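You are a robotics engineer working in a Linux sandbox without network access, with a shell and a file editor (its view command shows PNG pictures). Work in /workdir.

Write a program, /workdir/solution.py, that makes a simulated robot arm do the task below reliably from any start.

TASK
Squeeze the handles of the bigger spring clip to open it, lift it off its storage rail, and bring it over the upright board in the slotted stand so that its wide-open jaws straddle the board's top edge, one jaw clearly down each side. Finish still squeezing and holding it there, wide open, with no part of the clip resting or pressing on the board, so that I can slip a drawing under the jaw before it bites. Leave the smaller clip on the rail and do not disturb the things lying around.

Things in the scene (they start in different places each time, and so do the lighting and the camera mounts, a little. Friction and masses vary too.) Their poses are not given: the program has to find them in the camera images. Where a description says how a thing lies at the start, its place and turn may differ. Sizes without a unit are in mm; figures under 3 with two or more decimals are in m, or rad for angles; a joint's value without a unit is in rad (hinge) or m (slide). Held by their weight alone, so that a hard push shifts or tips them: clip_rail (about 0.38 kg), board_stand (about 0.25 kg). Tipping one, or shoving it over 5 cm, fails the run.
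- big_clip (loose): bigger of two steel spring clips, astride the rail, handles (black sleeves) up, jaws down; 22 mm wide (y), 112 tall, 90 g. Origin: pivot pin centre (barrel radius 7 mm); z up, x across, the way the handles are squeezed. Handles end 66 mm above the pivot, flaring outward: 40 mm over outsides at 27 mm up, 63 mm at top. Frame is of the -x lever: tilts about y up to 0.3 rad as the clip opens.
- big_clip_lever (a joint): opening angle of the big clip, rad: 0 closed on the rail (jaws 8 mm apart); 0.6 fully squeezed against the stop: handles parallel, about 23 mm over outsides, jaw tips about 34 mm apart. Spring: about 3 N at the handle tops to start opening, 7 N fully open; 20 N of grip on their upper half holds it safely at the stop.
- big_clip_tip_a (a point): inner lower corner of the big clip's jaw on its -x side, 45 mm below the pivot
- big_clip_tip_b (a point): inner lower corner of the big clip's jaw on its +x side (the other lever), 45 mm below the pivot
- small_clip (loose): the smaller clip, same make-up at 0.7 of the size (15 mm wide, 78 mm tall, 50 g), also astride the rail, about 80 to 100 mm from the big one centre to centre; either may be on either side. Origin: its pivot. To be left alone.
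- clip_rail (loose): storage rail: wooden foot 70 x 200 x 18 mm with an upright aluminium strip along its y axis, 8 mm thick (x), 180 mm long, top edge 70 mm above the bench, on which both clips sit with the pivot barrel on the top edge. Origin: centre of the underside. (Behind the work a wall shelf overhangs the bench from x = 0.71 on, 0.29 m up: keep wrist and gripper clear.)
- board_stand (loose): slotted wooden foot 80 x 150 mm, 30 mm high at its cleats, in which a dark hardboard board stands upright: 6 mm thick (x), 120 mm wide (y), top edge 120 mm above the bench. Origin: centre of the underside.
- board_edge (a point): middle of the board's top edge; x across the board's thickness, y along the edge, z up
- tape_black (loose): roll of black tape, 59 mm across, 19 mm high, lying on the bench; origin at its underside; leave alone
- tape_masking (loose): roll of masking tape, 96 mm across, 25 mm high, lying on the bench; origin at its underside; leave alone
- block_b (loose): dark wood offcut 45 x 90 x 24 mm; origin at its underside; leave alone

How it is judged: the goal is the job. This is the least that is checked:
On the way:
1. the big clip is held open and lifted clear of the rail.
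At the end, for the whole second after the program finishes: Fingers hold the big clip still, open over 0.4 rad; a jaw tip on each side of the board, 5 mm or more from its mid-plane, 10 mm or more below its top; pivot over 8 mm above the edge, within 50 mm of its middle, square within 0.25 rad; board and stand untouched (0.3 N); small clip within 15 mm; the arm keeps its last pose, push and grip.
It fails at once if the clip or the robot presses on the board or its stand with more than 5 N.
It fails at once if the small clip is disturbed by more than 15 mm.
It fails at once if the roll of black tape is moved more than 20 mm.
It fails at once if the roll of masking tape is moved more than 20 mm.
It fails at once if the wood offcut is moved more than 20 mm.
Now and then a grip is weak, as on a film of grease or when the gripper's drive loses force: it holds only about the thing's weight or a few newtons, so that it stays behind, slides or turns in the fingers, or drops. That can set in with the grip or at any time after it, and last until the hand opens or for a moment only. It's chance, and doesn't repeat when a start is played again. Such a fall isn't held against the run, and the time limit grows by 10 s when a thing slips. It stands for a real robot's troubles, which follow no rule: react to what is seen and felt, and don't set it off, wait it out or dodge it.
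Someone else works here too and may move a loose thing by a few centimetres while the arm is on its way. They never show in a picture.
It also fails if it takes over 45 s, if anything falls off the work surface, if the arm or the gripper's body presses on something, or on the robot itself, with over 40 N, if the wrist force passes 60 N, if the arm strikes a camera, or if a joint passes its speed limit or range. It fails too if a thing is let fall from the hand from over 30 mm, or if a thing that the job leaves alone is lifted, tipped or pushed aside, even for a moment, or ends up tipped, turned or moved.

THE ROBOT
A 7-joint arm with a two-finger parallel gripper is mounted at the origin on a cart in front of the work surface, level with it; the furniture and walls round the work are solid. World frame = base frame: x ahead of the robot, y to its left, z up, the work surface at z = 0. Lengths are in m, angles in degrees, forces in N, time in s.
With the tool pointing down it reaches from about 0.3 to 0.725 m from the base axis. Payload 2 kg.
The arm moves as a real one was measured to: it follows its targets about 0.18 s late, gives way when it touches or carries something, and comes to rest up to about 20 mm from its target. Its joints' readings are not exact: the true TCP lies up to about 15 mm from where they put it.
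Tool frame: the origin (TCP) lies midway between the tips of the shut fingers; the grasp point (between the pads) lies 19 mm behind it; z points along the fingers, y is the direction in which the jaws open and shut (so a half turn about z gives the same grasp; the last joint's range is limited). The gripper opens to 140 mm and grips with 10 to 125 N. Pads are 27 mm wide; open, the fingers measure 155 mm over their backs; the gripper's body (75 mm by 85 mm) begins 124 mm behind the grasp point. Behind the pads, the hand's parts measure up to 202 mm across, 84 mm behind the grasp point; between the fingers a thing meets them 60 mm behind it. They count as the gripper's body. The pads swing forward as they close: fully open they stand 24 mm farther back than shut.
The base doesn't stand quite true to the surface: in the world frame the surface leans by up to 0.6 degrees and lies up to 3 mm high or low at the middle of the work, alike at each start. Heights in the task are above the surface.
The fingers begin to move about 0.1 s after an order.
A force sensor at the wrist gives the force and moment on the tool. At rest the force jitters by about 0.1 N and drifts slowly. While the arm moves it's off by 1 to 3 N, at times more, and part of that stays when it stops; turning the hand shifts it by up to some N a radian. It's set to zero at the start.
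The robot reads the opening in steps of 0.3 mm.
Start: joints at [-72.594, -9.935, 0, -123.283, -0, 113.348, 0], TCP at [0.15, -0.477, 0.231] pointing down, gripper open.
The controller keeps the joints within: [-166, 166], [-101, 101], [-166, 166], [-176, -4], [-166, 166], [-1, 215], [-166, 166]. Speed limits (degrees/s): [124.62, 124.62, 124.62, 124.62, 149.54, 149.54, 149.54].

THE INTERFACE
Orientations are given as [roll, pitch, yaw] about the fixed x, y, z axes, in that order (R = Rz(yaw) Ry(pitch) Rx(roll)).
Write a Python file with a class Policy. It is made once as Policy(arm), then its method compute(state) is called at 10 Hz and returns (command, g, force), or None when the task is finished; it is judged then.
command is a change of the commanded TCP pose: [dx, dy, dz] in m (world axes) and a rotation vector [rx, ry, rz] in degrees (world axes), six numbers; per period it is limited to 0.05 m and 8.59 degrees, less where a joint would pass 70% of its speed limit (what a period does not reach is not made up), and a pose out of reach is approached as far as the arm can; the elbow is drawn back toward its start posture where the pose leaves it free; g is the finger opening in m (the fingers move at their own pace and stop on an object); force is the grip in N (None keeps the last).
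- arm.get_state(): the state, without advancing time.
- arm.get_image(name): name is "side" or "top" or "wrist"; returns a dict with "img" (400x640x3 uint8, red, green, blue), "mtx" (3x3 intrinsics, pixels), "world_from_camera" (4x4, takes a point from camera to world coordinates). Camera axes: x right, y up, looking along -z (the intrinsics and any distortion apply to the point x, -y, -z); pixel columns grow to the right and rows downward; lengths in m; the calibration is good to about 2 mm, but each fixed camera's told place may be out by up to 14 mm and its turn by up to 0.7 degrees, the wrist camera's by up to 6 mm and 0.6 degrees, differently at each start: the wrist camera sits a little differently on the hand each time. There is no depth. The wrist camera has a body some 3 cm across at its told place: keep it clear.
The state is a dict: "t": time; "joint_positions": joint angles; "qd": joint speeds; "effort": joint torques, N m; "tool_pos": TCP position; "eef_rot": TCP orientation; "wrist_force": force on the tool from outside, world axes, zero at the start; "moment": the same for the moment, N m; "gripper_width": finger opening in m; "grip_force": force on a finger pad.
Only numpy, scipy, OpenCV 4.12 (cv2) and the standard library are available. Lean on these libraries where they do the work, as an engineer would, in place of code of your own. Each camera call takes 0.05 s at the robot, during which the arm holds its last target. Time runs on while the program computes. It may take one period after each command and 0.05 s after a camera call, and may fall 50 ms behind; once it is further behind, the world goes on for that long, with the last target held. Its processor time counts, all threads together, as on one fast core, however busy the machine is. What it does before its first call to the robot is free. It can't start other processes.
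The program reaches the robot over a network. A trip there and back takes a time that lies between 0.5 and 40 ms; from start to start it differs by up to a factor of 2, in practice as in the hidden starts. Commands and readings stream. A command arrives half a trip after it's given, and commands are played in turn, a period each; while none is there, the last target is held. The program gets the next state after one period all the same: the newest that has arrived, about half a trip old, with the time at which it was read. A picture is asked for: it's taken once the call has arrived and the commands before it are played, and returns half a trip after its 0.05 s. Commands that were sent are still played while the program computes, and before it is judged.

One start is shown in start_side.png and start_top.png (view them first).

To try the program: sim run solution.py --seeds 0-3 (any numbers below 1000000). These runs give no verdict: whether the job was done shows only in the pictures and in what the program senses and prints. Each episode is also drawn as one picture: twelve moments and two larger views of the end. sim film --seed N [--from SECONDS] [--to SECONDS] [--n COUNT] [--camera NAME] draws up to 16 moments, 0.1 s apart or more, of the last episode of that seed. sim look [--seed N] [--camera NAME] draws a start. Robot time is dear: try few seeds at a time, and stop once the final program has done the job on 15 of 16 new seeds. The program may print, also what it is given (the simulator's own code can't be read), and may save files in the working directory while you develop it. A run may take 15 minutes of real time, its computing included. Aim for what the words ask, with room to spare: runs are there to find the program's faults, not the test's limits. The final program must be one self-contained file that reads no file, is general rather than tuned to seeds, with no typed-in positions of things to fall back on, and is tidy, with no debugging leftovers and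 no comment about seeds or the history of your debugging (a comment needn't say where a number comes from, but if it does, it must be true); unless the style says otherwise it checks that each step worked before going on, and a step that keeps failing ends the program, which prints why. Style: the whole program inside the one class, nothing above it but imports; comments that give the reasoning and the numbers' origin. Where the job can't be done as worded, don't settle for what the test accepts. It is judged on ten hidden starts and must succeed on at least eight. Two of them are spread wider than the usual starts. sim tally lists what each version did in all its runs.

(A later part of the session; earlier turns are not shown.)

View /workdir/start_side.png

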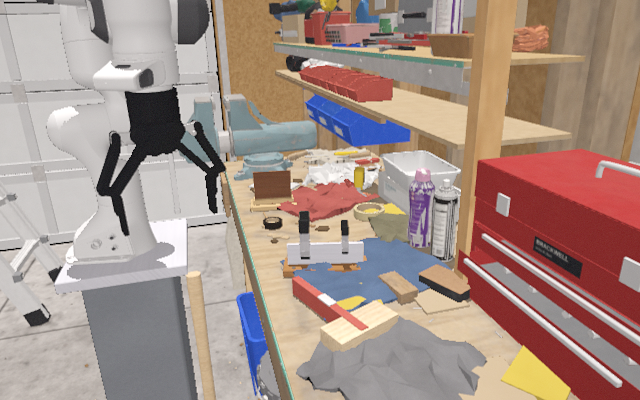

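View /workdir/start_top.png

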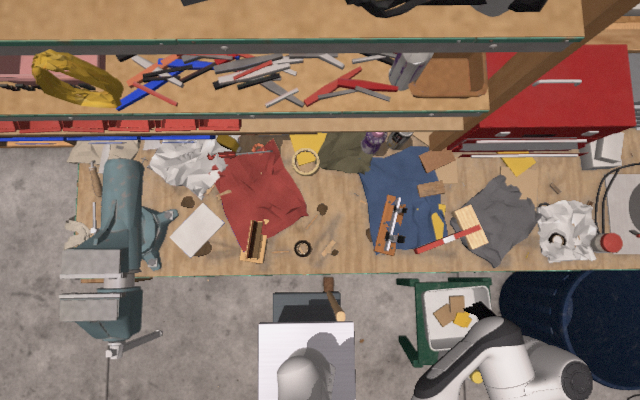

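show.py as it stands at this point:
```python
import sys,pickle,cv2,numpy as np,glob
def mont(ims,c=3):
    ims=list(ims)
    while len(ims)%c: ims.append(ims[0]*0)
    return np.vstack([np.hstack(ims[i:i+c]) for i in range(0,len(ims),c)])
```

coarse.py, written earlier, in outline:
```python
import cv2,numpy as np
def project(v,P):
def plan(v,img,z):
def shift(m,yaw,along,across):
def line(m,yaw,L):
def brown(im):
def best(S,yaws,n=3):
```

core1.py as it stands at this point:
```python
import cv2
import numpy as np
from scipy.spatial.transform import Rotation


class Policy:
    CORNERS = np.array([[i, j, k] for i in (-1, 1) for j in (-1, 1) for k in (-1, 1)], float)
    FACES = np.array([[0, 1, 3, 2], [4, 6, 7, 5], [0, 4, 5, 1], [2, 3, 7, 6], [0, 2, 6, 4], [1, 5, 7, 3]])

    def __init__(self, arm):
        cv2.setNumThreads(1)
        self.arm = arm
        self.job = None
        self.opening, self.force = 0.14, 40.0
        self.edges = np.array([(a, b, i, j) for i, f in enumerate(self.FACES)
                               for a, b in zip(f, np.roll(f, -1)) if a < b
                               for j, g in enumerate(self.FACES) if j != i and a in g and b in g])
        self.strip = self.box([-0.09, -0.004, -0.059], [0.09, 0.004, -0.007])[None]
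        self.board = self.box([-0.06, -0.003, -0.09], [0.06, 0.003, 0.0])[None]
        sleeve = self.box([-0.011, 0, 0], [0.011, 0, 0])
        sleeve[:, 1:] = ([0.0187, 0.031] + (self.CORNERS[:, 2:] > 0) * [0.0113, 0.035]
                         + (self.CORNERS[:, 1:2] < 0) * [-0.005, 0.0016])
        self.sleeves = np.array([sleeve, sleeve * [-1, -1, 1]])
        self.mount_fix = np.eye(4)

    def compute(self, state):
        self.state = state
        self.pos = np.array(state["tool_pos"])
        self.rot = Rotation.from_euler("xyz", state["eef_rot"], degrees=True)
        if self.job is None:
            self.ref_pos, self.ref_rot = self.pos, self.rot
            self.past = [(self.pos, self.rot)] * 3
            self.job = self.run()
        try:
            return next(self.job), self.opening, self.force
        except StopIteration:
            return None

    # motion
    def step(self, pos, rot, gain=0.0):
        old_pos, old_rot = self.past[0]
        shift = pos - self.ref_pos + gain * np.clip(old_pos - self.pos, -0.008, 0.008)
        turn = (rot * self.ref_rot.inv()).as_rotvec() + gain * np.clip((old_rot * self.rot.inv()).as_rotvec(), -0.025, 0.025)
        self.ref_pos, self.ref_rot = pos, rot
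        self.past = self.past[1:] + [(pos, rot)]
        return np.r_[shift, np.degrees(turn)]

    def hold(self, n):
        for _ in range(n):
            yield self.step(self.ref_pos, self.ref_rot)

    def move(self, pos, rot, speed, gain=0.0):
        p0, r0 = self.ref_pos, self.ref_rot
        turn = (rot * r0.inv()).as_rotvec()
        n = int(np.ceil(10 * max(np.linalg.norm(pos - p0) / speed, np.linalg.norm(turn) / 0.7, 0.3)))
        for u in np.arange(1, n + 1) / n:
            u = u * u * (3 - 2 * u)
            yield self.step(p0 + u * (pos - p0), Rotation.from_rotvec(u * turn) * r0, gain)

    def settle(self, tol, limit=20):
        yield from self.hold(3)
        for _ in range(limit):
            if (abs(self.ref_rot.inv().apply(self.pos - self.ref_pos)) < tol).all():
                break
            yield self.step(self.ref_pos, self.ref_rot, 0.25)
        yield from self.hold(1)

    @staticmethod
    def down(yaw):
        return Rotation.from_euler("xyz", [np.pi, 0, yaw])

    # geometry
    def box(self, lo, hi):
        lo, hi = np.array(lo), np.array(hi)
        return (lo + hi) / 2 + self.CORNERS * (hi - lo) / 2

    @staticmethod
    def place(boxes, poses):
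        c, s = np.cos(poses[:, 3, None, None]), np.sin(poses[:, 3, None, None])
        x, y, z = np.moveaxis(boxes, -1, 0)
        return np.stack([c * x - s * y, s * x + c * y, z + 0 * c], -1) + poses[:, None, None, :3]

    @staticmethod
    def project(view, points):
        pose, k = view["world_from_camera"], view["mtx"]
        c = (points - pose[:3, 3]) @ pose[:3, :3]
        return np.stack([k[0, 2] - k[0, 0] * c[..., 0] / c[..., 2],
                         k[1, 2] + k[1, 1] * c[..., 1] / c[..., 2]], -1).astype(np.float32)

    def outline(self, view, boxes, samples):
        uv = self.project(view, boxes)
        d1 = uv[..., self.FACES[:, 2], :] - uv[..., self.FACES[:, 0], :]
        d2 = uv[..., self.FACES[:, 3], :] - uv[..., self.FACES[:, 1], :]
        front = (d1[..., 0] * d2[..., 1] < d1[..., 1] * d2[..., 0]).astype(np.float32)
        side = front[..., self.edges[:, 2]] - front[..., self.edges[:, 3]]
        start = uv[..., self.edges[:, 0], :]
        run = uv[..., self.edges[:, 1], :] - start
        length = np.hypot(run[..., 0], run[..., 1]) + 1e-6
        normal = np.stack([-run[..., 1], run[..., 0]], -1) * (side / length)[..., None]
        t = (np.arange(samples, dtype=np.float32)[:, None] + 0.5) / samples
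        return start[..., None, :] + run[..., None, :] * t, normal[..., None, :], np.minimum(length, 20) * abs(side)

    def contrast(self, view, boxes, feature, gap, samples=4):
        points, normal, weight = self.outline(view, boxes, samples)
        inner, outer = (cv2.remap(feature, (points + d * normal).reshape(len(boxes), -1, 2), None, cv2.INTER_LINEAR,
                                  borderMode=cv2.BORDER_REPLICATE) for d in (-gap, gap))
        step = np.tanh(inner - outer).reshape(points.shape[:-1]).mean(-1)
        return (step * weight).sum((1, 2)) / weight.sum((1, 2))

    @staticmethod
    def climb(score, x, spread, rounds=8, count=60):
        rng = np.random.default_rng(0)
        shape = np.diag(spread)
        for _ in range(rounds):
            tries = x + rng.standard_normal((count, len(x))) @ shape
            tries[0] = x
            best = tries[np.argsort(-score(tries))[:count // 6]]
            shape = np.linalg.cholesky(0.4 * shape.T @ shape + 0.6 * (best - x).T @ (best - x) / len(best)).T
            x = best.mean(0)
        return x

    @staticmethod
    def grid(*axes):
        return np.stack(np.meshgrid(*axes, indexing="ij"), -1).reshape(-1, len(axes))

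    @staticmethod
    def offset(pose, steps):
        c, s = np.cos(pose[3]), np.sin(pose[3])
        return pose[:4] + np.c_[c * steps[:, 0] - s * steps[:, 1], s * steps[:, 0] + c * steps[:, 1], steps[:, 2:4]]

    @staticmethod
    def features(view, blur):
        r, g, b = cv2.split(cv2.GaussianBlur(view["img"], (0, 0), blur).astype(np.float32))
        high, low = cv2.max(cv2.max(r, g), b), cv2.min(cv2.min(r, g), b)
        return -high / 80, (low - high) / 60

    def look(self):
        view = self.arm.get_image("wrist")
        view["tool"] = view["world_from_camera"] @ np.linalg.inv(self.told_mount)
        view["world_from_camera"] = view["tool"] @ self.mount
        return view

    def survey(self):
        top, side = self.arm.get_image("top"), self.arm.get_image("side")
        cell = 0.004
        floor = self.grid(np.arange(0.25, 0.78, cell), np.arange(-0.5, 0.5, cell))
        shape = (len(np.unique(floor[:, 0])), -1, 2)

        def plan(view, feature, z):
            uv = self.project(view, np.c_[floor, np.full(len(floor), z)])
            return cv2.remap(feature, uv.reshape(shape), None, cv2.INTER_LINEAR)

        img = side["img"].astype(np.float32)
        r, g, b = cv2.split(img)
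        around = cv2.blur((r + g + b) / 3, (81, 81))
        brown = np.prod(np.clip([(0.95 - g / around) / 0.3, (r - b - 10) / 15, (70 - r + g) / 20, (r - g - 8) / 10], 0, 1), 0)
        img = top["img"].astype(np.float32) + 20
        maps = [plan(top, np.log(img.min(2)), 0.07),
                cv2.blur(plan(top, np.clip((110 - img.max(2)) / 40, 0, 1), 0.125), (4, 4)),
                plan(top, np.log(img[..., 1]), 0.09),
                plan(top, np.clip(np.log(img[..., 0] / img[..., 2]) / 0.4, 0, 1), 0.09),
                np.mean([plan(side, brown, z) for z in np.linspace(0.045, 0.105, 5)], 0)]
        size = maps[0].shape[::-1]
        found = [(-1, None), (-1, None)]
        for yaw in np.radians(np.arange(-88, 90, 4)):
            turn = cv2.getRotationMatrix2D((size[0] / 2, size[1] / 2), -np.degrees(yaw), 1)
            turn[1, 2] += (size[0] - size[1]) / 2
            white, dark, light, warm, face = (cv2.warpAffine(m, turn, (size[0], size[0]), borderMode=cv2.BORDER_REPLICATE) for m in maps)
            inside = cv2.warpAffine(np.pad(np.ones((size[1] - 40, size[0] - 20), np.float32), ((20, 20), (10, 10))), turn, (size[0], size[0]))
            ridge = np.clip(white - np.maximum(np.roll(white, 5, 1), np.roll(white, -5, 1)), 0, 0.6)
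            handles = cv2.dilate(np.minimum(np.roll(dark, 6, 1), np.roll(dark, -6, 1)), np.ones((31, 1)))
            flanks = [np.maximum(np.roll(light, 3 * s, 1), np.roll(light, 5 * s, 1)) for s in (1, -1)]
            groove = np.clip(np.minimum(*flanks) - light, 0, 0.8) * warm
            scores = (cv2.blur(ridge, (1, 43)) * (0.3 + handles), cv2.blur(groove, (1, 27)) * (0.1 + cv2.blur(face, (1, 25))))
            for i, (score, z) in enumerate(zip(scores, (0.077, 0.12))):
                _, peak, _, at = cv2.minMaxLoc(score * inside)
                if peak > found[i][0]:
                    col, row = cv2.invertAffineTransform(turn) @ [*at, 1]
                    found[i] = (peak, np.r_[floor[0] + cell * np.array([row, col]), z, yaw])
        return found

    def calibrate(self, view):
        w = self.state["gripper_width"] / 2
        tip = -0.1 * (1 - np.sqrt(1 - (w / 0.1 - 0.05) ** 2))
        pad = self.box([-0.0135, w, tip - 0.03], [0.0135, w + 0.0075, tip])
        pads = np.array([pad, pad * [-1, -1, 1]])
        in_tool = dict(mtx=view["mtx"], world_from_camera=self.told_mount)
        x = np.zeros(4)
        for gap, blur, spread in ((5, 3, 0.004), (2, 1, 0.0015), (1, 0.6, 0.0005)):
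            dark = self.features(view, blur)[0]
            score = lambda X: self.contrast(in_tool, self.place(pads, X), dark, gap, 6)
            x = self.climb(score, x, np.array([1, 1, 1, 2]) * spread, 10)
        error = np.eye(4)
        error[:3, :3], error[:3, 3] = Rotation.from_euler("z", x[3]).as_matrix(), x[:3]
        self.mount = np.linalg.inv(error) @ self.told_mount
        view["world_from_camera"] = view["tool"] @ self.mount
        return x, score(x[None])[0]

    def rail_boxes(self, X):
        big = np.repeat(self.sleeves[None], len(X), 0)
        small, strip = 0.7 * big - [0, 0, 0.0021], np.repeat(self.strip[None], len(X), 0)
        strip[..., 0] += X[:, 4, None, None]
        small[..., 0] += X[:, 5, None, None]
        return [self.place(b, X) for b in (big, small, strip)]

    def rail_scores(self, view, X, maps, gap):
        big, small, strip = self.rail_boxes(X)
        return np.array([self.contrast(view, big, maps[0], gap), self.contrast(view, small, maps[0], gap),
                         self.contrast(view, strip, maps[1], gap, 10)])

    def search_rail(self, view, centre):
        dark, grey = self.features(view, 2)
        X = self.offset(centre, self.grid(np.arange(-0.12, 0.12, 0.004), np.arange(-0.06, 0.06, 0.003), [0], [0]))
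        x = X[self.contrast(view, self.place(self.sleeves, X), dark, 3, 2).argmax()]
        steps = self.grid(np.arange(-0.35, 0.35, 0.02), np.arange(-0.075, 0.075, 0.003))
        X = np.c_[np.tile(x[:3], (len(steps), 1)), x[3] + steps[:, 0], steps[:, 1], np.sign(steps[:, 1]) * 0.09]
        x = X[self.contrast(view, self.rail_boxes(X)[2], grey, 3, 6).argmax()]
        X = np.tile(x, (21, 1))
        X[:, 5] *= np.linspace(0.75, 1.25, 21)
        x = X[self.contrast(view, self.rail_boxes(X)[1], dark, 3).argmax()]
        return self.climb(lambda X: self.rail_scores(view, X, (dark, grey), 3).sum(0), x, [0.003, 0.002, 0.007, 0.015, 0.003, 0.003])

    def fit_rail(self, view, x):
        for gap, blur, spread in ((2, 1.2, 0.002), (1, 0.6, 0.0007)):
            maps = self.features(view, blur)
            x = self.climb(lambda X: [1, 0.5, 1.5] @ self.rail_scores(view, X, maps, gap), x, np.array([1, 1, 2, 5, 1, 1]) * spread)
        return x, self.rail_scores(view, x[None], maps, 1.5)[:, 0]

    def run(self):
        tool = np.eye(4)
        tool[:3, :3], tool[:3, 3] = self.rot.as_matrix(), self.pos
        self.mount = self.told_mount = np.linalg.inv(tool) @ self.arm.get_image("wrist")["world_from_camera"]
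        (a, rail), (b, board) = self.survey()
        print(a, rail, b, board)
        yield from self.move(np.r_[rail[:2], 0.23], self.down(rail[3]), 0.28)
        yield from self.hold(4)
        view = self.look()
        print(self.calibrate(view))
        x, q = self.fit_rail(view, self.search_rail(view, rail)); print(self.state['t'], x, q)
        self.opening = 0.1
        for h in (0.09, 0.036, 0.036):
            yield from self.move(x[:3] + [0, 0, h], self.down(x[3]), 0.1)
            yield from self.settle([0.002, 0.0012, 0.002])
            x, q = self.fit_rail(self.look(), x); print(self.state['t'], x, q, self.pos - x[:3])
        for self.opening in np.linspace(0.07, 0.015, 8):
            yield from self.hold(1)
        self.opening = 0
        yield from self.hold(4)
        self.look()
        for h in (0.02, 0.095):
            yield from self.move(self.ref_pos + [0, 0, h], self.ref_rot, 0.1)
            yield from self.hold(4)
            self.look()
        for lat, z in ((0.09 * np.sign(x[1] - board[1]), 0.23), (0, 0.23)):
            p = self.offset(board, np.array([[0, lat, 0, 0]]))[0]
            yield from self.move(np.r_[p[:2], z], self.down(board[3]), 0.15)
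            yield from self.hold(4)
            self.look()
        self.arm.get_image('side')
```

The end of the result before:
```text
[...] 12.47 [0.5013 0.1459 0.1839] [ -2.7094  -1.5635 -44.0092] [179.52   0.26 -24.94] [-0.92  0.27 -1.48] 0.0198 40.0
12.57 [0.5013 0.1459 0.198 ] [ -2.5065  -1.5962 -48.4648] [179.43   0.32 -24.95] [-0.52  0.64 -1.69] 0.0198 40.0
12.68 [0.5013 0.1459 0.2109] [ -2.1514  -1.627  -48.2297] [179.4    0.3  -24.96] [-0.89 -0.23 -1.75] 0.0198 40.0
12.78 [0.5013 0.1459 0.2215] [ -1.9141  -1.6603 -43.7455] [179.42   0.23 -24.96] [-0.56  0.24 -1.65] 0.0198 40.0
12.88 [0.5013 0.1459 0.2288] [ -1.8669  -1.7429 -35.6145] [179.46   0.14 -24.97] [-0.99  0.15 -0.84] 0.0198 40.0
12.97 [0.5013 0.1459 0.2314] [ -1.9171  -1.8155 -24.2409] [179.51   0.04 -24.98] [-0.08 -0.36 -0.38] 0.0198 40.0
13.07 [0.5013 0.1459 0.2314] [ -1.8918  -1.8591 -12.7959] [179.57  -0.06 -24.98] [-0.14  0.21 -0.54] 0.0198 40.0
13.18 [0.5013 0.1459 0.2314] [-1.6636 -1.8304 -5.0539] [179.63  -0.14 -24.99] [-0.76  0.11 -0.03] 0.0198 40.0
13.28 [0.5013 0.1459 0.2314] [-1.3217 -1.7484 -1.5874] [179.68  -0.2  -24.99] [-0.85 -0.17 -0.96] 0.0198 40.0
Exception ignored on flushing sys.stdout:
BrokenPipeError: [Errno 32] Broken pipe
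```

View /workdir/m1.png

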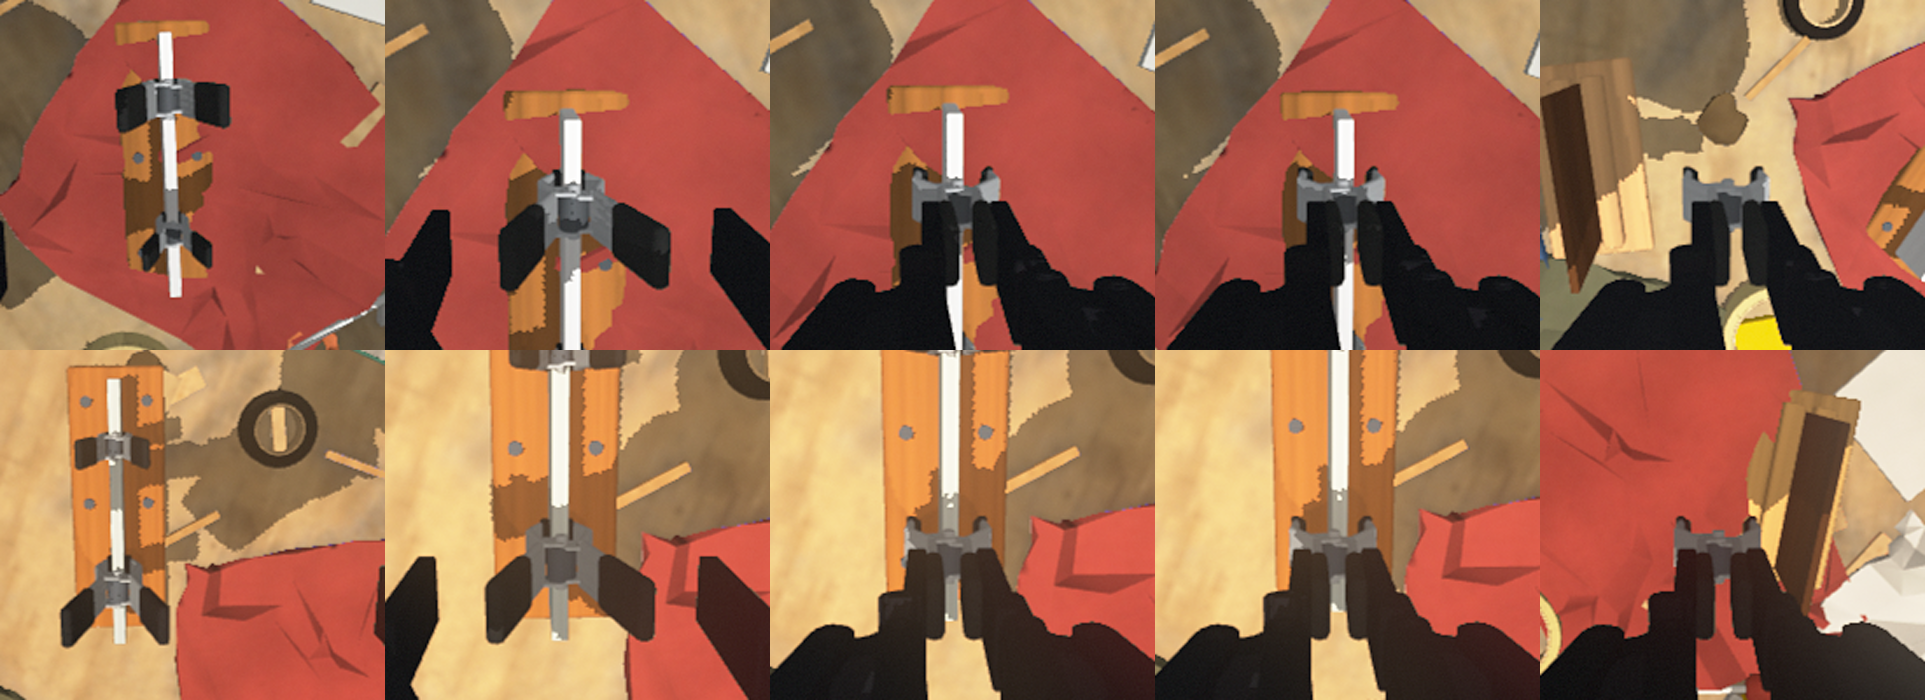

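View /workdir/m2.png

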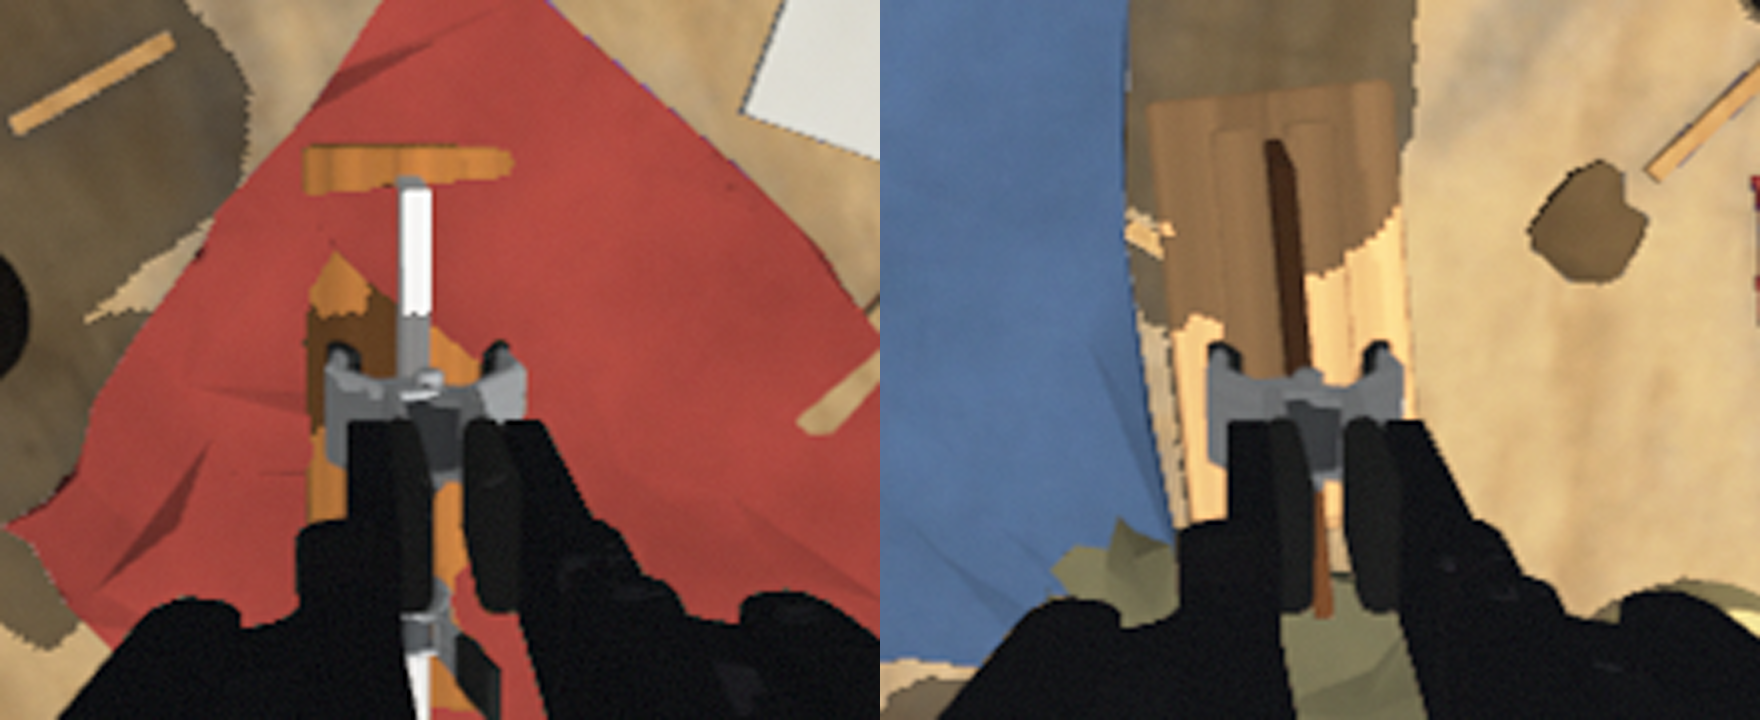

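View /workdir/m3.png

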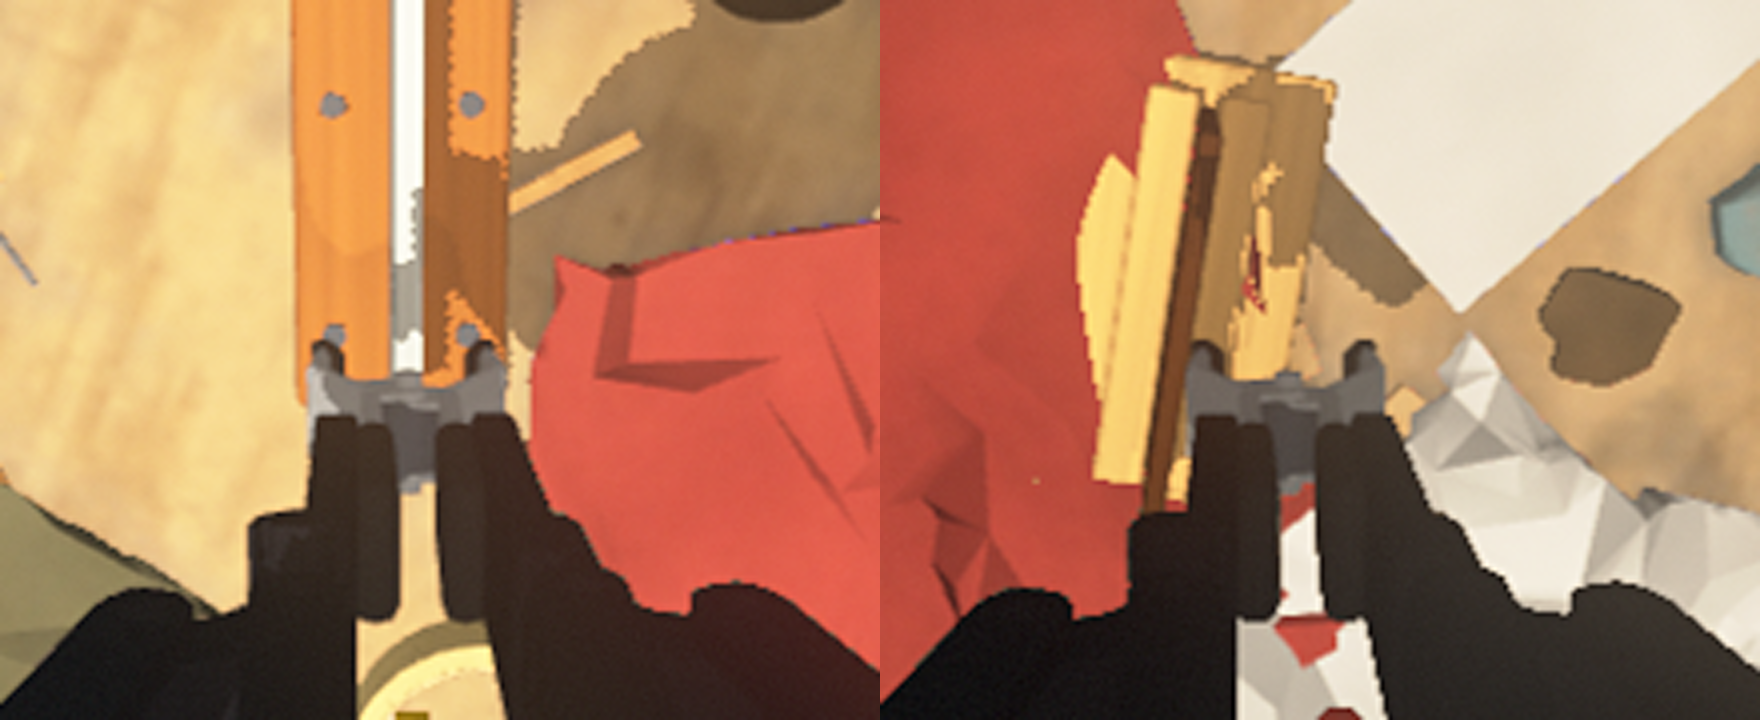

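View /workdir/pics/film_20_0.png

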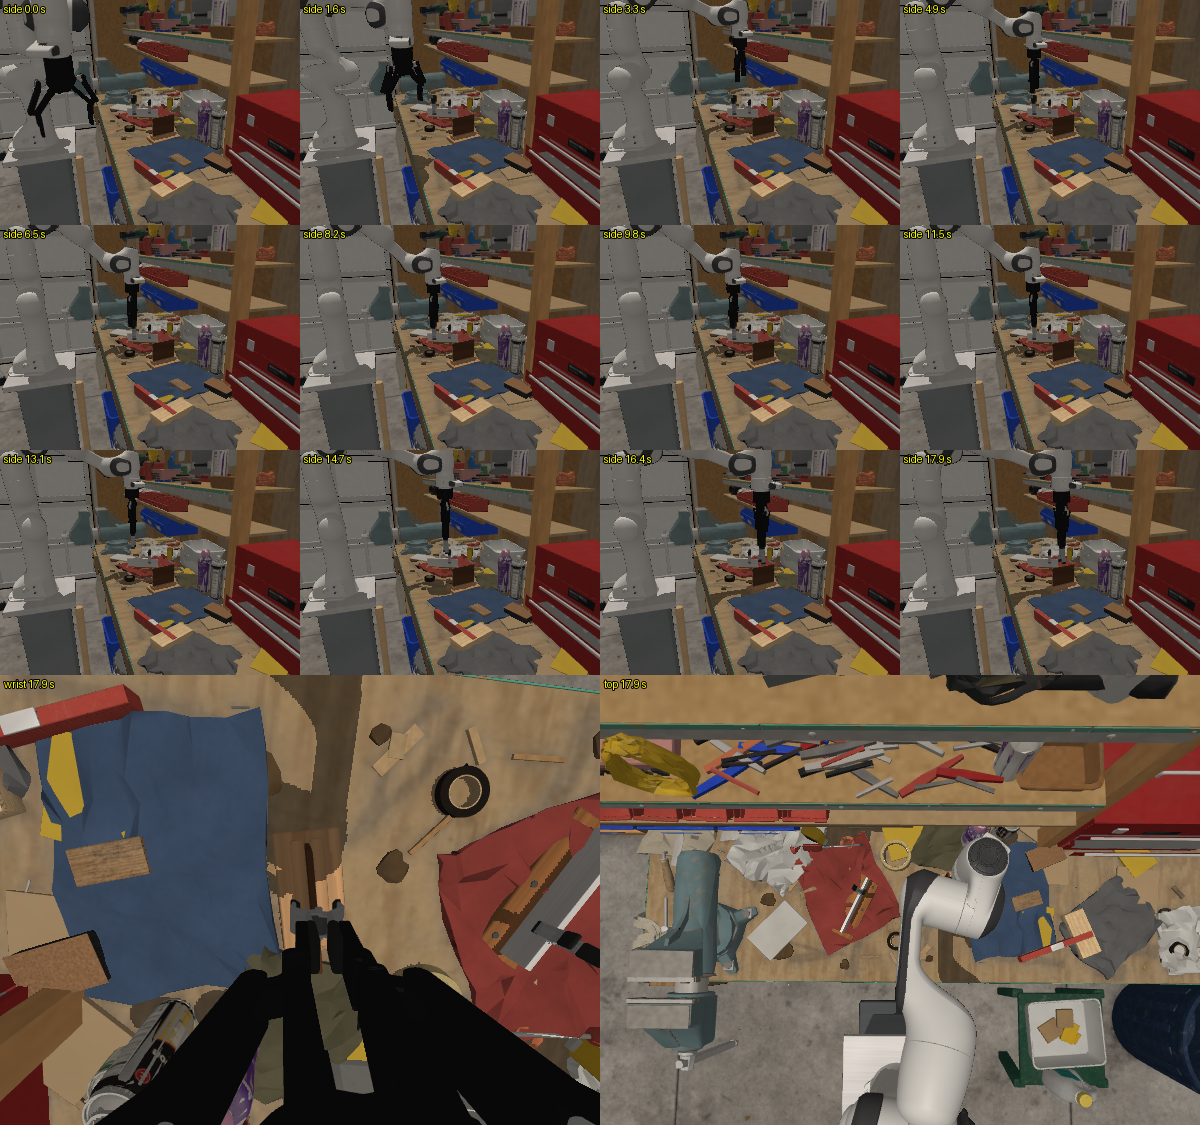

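```bash
cd /workdir; python3 -c "
from show import *
from coarse import project
log,sh=pickle.load(open(sorted(glob.glob('d/r_*'))[0],'rb'))
top,side=sh[1],sh[2]
def ray(v,u,w):
    K=v['mtx'];T=v['world_from_camera'];return T[:3,3],T[:3,:3]@[(u-K[0,2])/K[0,0],-(w-K[1,2])/K[0,0],-1]
O=[]
for v in (top,sh[-1]):
    im=cv2.resize(v['img'][...,::-1],None,fx=2,fy=2)
    for x,z,c in ((.71,.29,(0,255,0)),(.71,.4,(255,0,0)),(.71,.5,(0,0,255)),(.71,.6,(0,255,255)),(.71,.7,(255,0,255))):
        for q in project(v,np.array([[x,y,z] for y in np.arange(-.4,.41,.1)])): cv2.circle(im,tuple((q*2).astype(int)),3,c,-1)
    O.append(im[:500])
cv2.imwrite('m1.png',mont(O,1)); print(sh[-1]['st'])
"
```

View /workdir/m1.png

```text
{'t': 16.6417, 'joint_positions': array([  -5.21162803,    4.43951138,  -10.46159026, -106.97316679,
         -0.84610753,  112.28305145,  -22.17085014]), 'qd': array([-1.44814759,  0.05102423,  2.73600567,  0.61198103, -0.00319864,
       -0.44291404, -0.00735383]), 'effort': array([ -0.67592001, -35.29271123,   0.34130352,  26.29987486,
         1.16003336,   1.82731016,  -0.22124388]), 'tool_pos': array([ 0.56446922, -0.16403038,  0.22964501]), 'eef_rot': array([178.17064908,  -0.26652291,   6.85362007]), 'wrist_force': array([-0.95929231,  0.25057002, -0.98276306]), 'moment': array([0.0158584 , 0.03178633, 0.01526281]), 'grip_force': 40.000396370887756, 'gripper_width': 0.019832000000000002}
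```

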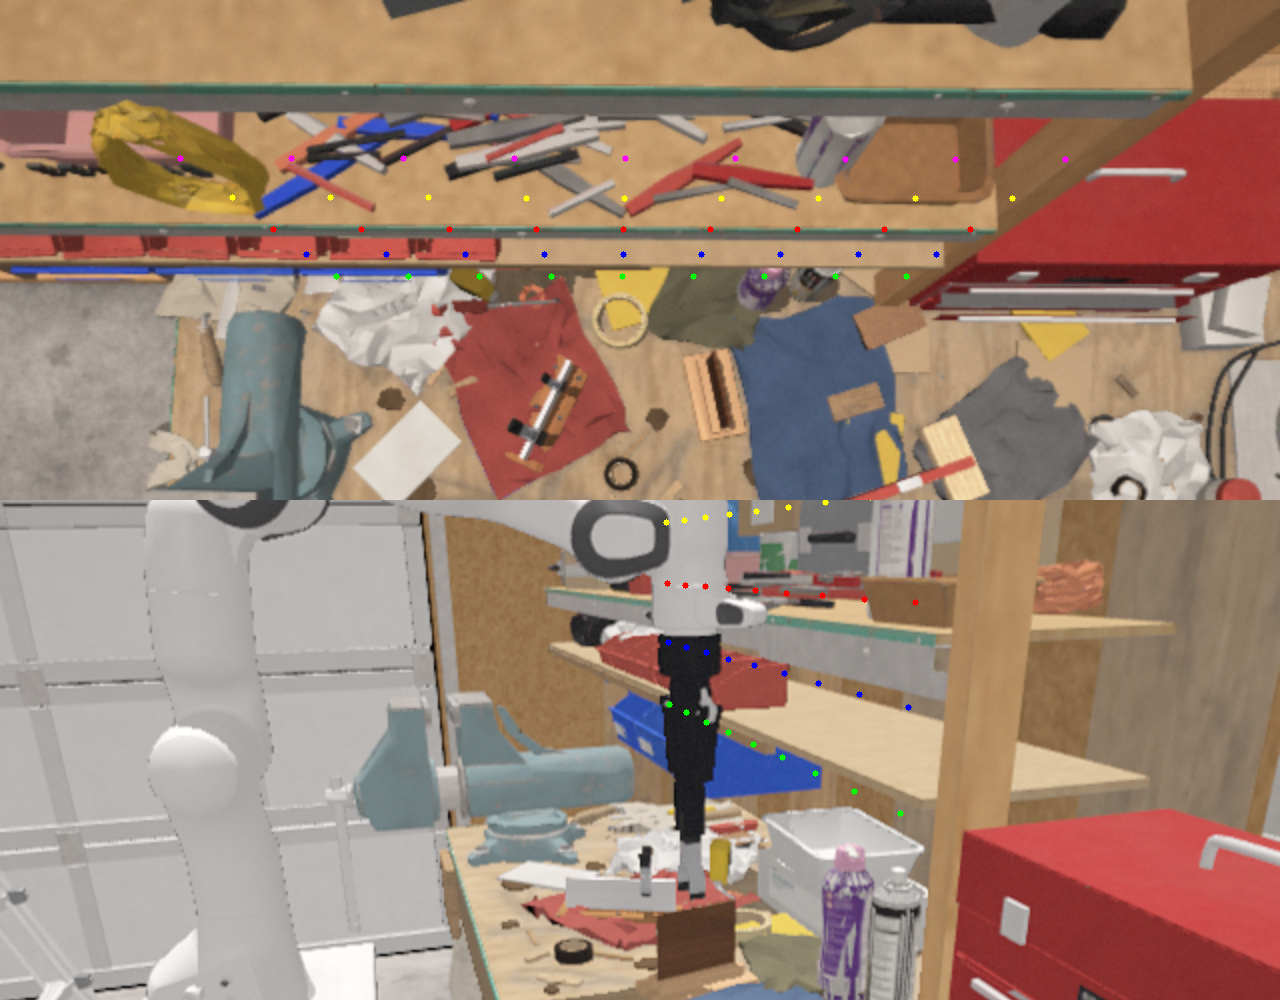

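```bash
cd /workdir; cat > t5.py <<'E'
from show import *
from core1 import Policy, Rotation
np.set_printoptions(precision=4,suppress=True,linewidth=200)
P=Policy(None)
def draw(im,v,B,col=(0,255,0),k=8):
    p,n,w=P.outline(v,B,10)
    for q in p[w>0].reshape(-1,2): cv2.circle(im,tuple(np.rint((q+.5)*k-.5).astype(int)),1,col,-1)
O=[]
for f,x in zip(sorted(glob.glob('d/r_*')),([0.5014,0.146,0.0804,-0.4348],[0.5299,-0.0669,0.081,0.4126])):
    log,sh=pickle.load(open(f,'rb'));x=np.array(x)
    s=P.sleeves[0]@Rotation.from_euler('x',.3).as_matrix().T;print(s[:4])
    tip=P.box([-.011,.0171,-.0418],[.011,.021,-.032])
    B=np.array([s,s*[-1,-1,1],tip,tip*[-1,-1,1]])
    T0=sh[7]['tool'];W=P.place(B,x[None]);Bt=(W-T0[:3,3])@T0[:3,:3];print((x[:3]-T0[:3,3])@T0[:3,:3])
    for v in (sh[7],sh[10]):
        im=cv2.resize(v['img'][...,::-1],None,fx=8,fy=8,interpolation=cv2.INTER_CUBIC);im=(255*(im/255)**.7).astype(np.uint8)
        draw(im,v,Bt@v['tool'][:3,:3].T+v['tool'][:3,3]);O.append(im[185*8:275*8,300*8:390*8])
cv2.imwrite('m1.png',mont(O,2))
E
python3 t5.py
```

View /workdir/m1.png

```text
[[-0.011   0.0035  0.0352]
 [-0.011   0.0039  0.072 ]
 [-0.011   0.0087  0.0351]
 [-0.011   0.0092  0.0719]]
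[-0.0026  0.0013  0.0427]
[[-0.011   0.0035  0.0352]
 [-0.011   0.0039  0.072 ]
 [-0.011   0.0087  0.0351]
 [-0.011   0.0092  0.0719]]
[-0.0053 -0.0025  0.0434]
```

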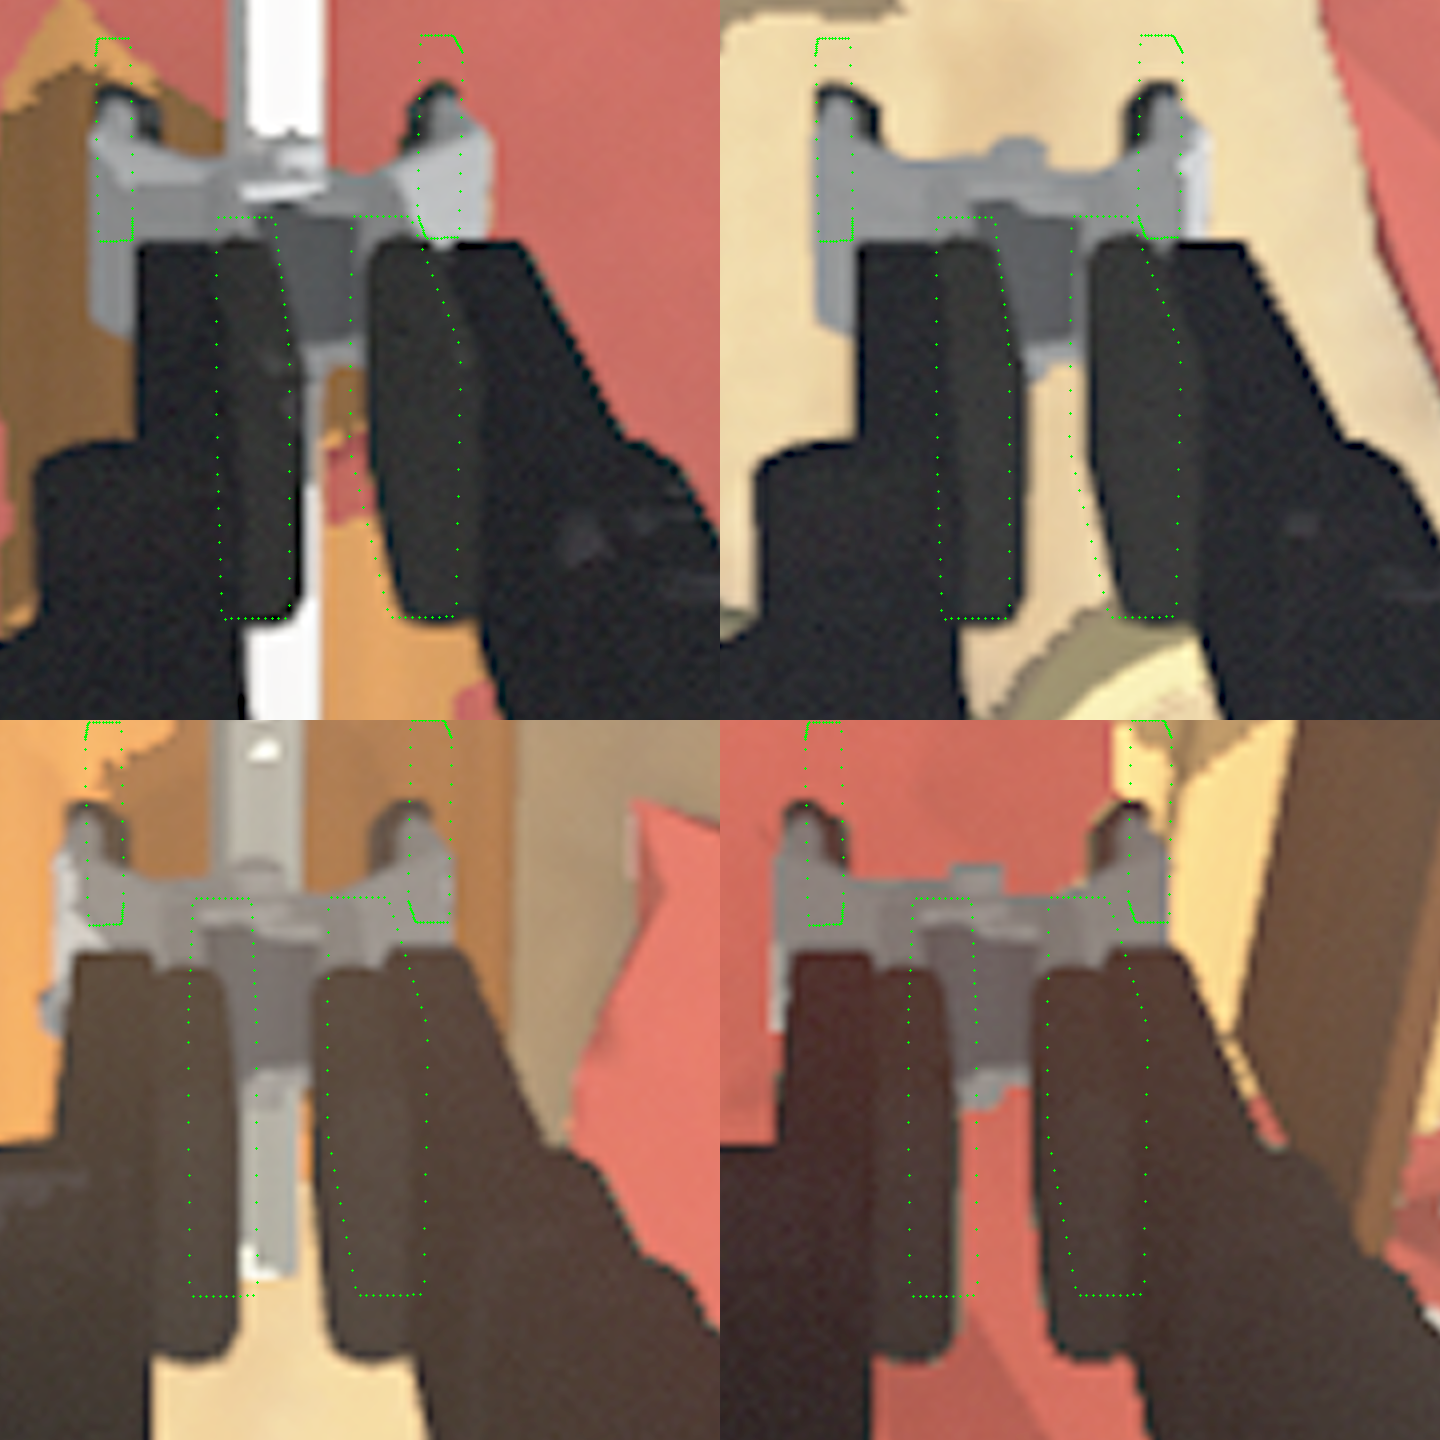

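```bash
cd /workdir; python3 - <<'E'
s=open('core1.py').read()
s=s[:s.index('    def run(self):')]
s=s.replace('''return Rotation.from_euler("xyz", [np.pi, 0, yaw])''','''return Rotation.from_euler("xyz", [np.pi, -0.21, yaw])''')
s=s.replace("step = np.tanh(inner - outer)","step = np.nan_to_num(np.tanh(inner - outer))")
s+='''    def board_map(self, view, blur):
        r, g, _ = cv2.split(cv2.GaussianBlur(view["img"], (0, 0), blur).astype(np.float32))
        dark = -(0.35 * r + 0.65 * g) / 40
        hidden = np.zeros(dark.shape, np.uint8)
        in_tool = dict(mtx=view["mtx"], world_from_camera=self.mount)
        for x, y, z0, z1 in ((0.014, 0.023, 0, 0.085), (0.014, 0.02, -0.04, 0), (0.016, 0.03, -0.07, -0.04), (0.02, 0.065, -0.15, -0.065)):
            uv = self.project(in_tool, self.box([-x, -y, z0], [x, y, z1]))
            cv2.fillConvexPoly(hidden, cv2.convexHull(np.rint(uv).astype(np.int32)), 1)
        dark[cv2.dilate(hidden, np.ones((5, 5))) > 0] = np.nan
        return dark

    def search_board(self, view, x):
        dark = self.board_map(view, 1.5)
        score = lambda X: self.contrast(view, self.place(self.board, X), dark, 3, 4)
        X = self.offset(x, self.grid(np.arange(-0.06, 0.061, 0.005), np.arange(-0.06, 0.061, 0.003), [0], np.arange(-0.28, 0.29, 0.07)))
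        return self.climb(score, X[score(X).argmax()], [0.003, 0.003, 1e-6, 0.03])

    def fit_board(self, view, x, height):
        for gap, blur, spread in ((2, 1.0, 0.002), (1, 0.6, 0.0007)):
            dark = self.board_map(view, blur)
            score = lambda X: self.contrast(view, self.place(self.board, X), dark, gap, 16)
            x = self.climb(score, x, np.array([1, 1, 2 if height else 1e-4, 8]) * spread)
        p, n, w = self.outline(view, self.place(self.board, x[None]), 16)
        seen = (np.isfinite(cv2.remap(dark, p.reshape(1, -1, 2), None, cv2.INTER_LINEAR)).reshape(-1, 16).mean(1) @ w.ravel()) / w.sum()
        return x, self.contrast(view, self.place(self.board, x[None]), dark, 1.5, 16)[0] / max(seen, 0.3), seen

    def run(self):
        tool = np.eye(4)
        tool[:3, :3], tool[:3, 3] = self.rot.as_matrix(), self.pos
        self.mount = self.told_mount = np.linalg.inv(tool) @ self.arm.get_image("wrist")["world_from_camera"]
        (a, rail), (b, board) = self.survey()
        print(a, rail, b, board)
        p = self.offset(rail, np.array([[-0.02, 0, 0, 0]]))[0]
        yield from self.move(np.r_[p[:2], 0.22], self.down(rail[3]), 0.3)
        yield from self.hold(4)
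        view = self.look()
        print(self.calibrate(view))
        x, q = self.fit_rail(view, self.search_rail(view, rail)); print(self.state['t'], x, q)
        self.opening = 0.1
        for h in (0.085, 0.027):
            yield from self.move(self.offset(x, np.array([[0.003, 0, h, 0]]))[0, :3], self.down(x[3]), 0.1)
            yield from self.settle([0.003, 0.0015, 0.003])
            x, q = self.fit_rail(self.look(), x); print(self.state['t'], x, q, self.pos - x[:3])
        grip = self.rot.inv().apply(np.r_[x[:2], x[2] - 0.008] - self.pos)
        for self.opening in np.linspace(0.07, 0.015, 8):
            yield from self.hold(1)
        self.opening = 0
        yield from self.hold(4)
        self.look(); print(grip, self.rot.inv().apply(x[:3] - self.pos), self.state['gripper_width'])
        for h in (0.025, 0.095):
            yield from self.move(self.ref_pos + [0, 0, h], self.ref_rot, 0.1)
            yield from self.hold(2)
            self.look()
        board[2] = x[2] + 0.043
        p = self.offset(board, np.array([[0, 0.1 * np.sign(x[1] - board[1]), 0.105, 0]]))[0]
        yield from self.move(p[:3], self.down(board[3]), 0.15)
        yield from self.hold(4)
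        view = self.look()
        board, *q = self.fit_board(view, self.search_board(view, board), True); print(self.state['t'], board, q)
        for h in (0.07, 0.05, 0.019):
            rot = self.down(board[3])
            yield from self.move(board[:3] + [0, 0, h] - rot.apply(grip), rot, 0.1 if h > 0.06 else 0.04)
            yield from self.settle([0.004, 0.0015, 0.003])
            board, *q = self.fit_board(self.look(), board, False); print(self.state['t'], board, q, self.pos + self.rot.apply(grip) - board[:3], self.state['wrist_force'])
        self.arm.get_image('side')
'''
open('core2.py','w').write(s)
E
cat > t6.py <<'E'
from show import *
from core2 import Policy, Rotation
import time
np.set_printoptions(precision=4,suppress=True,linewidth=200)
P=Policy(None)
def draw(im,v,B,col=(0,255,0),k=4):
    p,n,w=P.outline(v,B,14)
    for q in p[w>0].reshape(-1,2): cv2.circle(im,tuple(np.rint((q+.5)*k-.5).astype(int)),1,col,-1)
O=[]
for f,x in zip(sorted(glob.glob('d/r_*')),([0.5705,-0.158,0.123,0.1396],[0.5534,0.2673,0.124,0.0698])):
    log,sh=pickle.load(open(f,'rb'));x=np.array(x)
    for v,h in ((sh[10],1),(sh[11],0)):
        P.mount=np.linalg.inv(v['tool'])@v['world_from_camera'];t=time.process_time()
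        x,*q=P.fit_board(v,P.search_board(v,x),h);print(x,q,time.process_time()-t)
        im=v['img'][...,::-1].copy();im[np.isnan(P.board_map(v,1))]+=np.array([60,0,0],np.uint8)
        im=cv2.resize(im,None,fx=4,fy=4,interpolation=cv2.INTER_CUBIC)
        draw(im,v,P.place(P.board,x[None]));O.append(im[110*4:290*4,220*4:460*4])
cv2.imwrite('m1.png',mont(O,2))
E
python3 t6.py
```

View /workdir/m1.png

```text
[ 0.5837 -0.177   0.085   0.2153] [np.float64(0.9160343842109752), np.float64(0.7341832358983488)] 0.20353855399999987
[ 0.6089 -0.166   0.085   0.1349] [np.float64(0.6660678685813435), np.float64(0.44208676605065494)] 0.24905683699999992
[ 0.5658  0.2473  0.1246 -0.0679] [np.float64(0.9096486621072277), np.float64(0.6201099052728832)] 0.14432181499999963
[ 0.523   0.2546  0.1246 -0.1486] [np.float64(0.35477872956850903), np.float64(0.8896971797376848)] 0.2143587500000006
```

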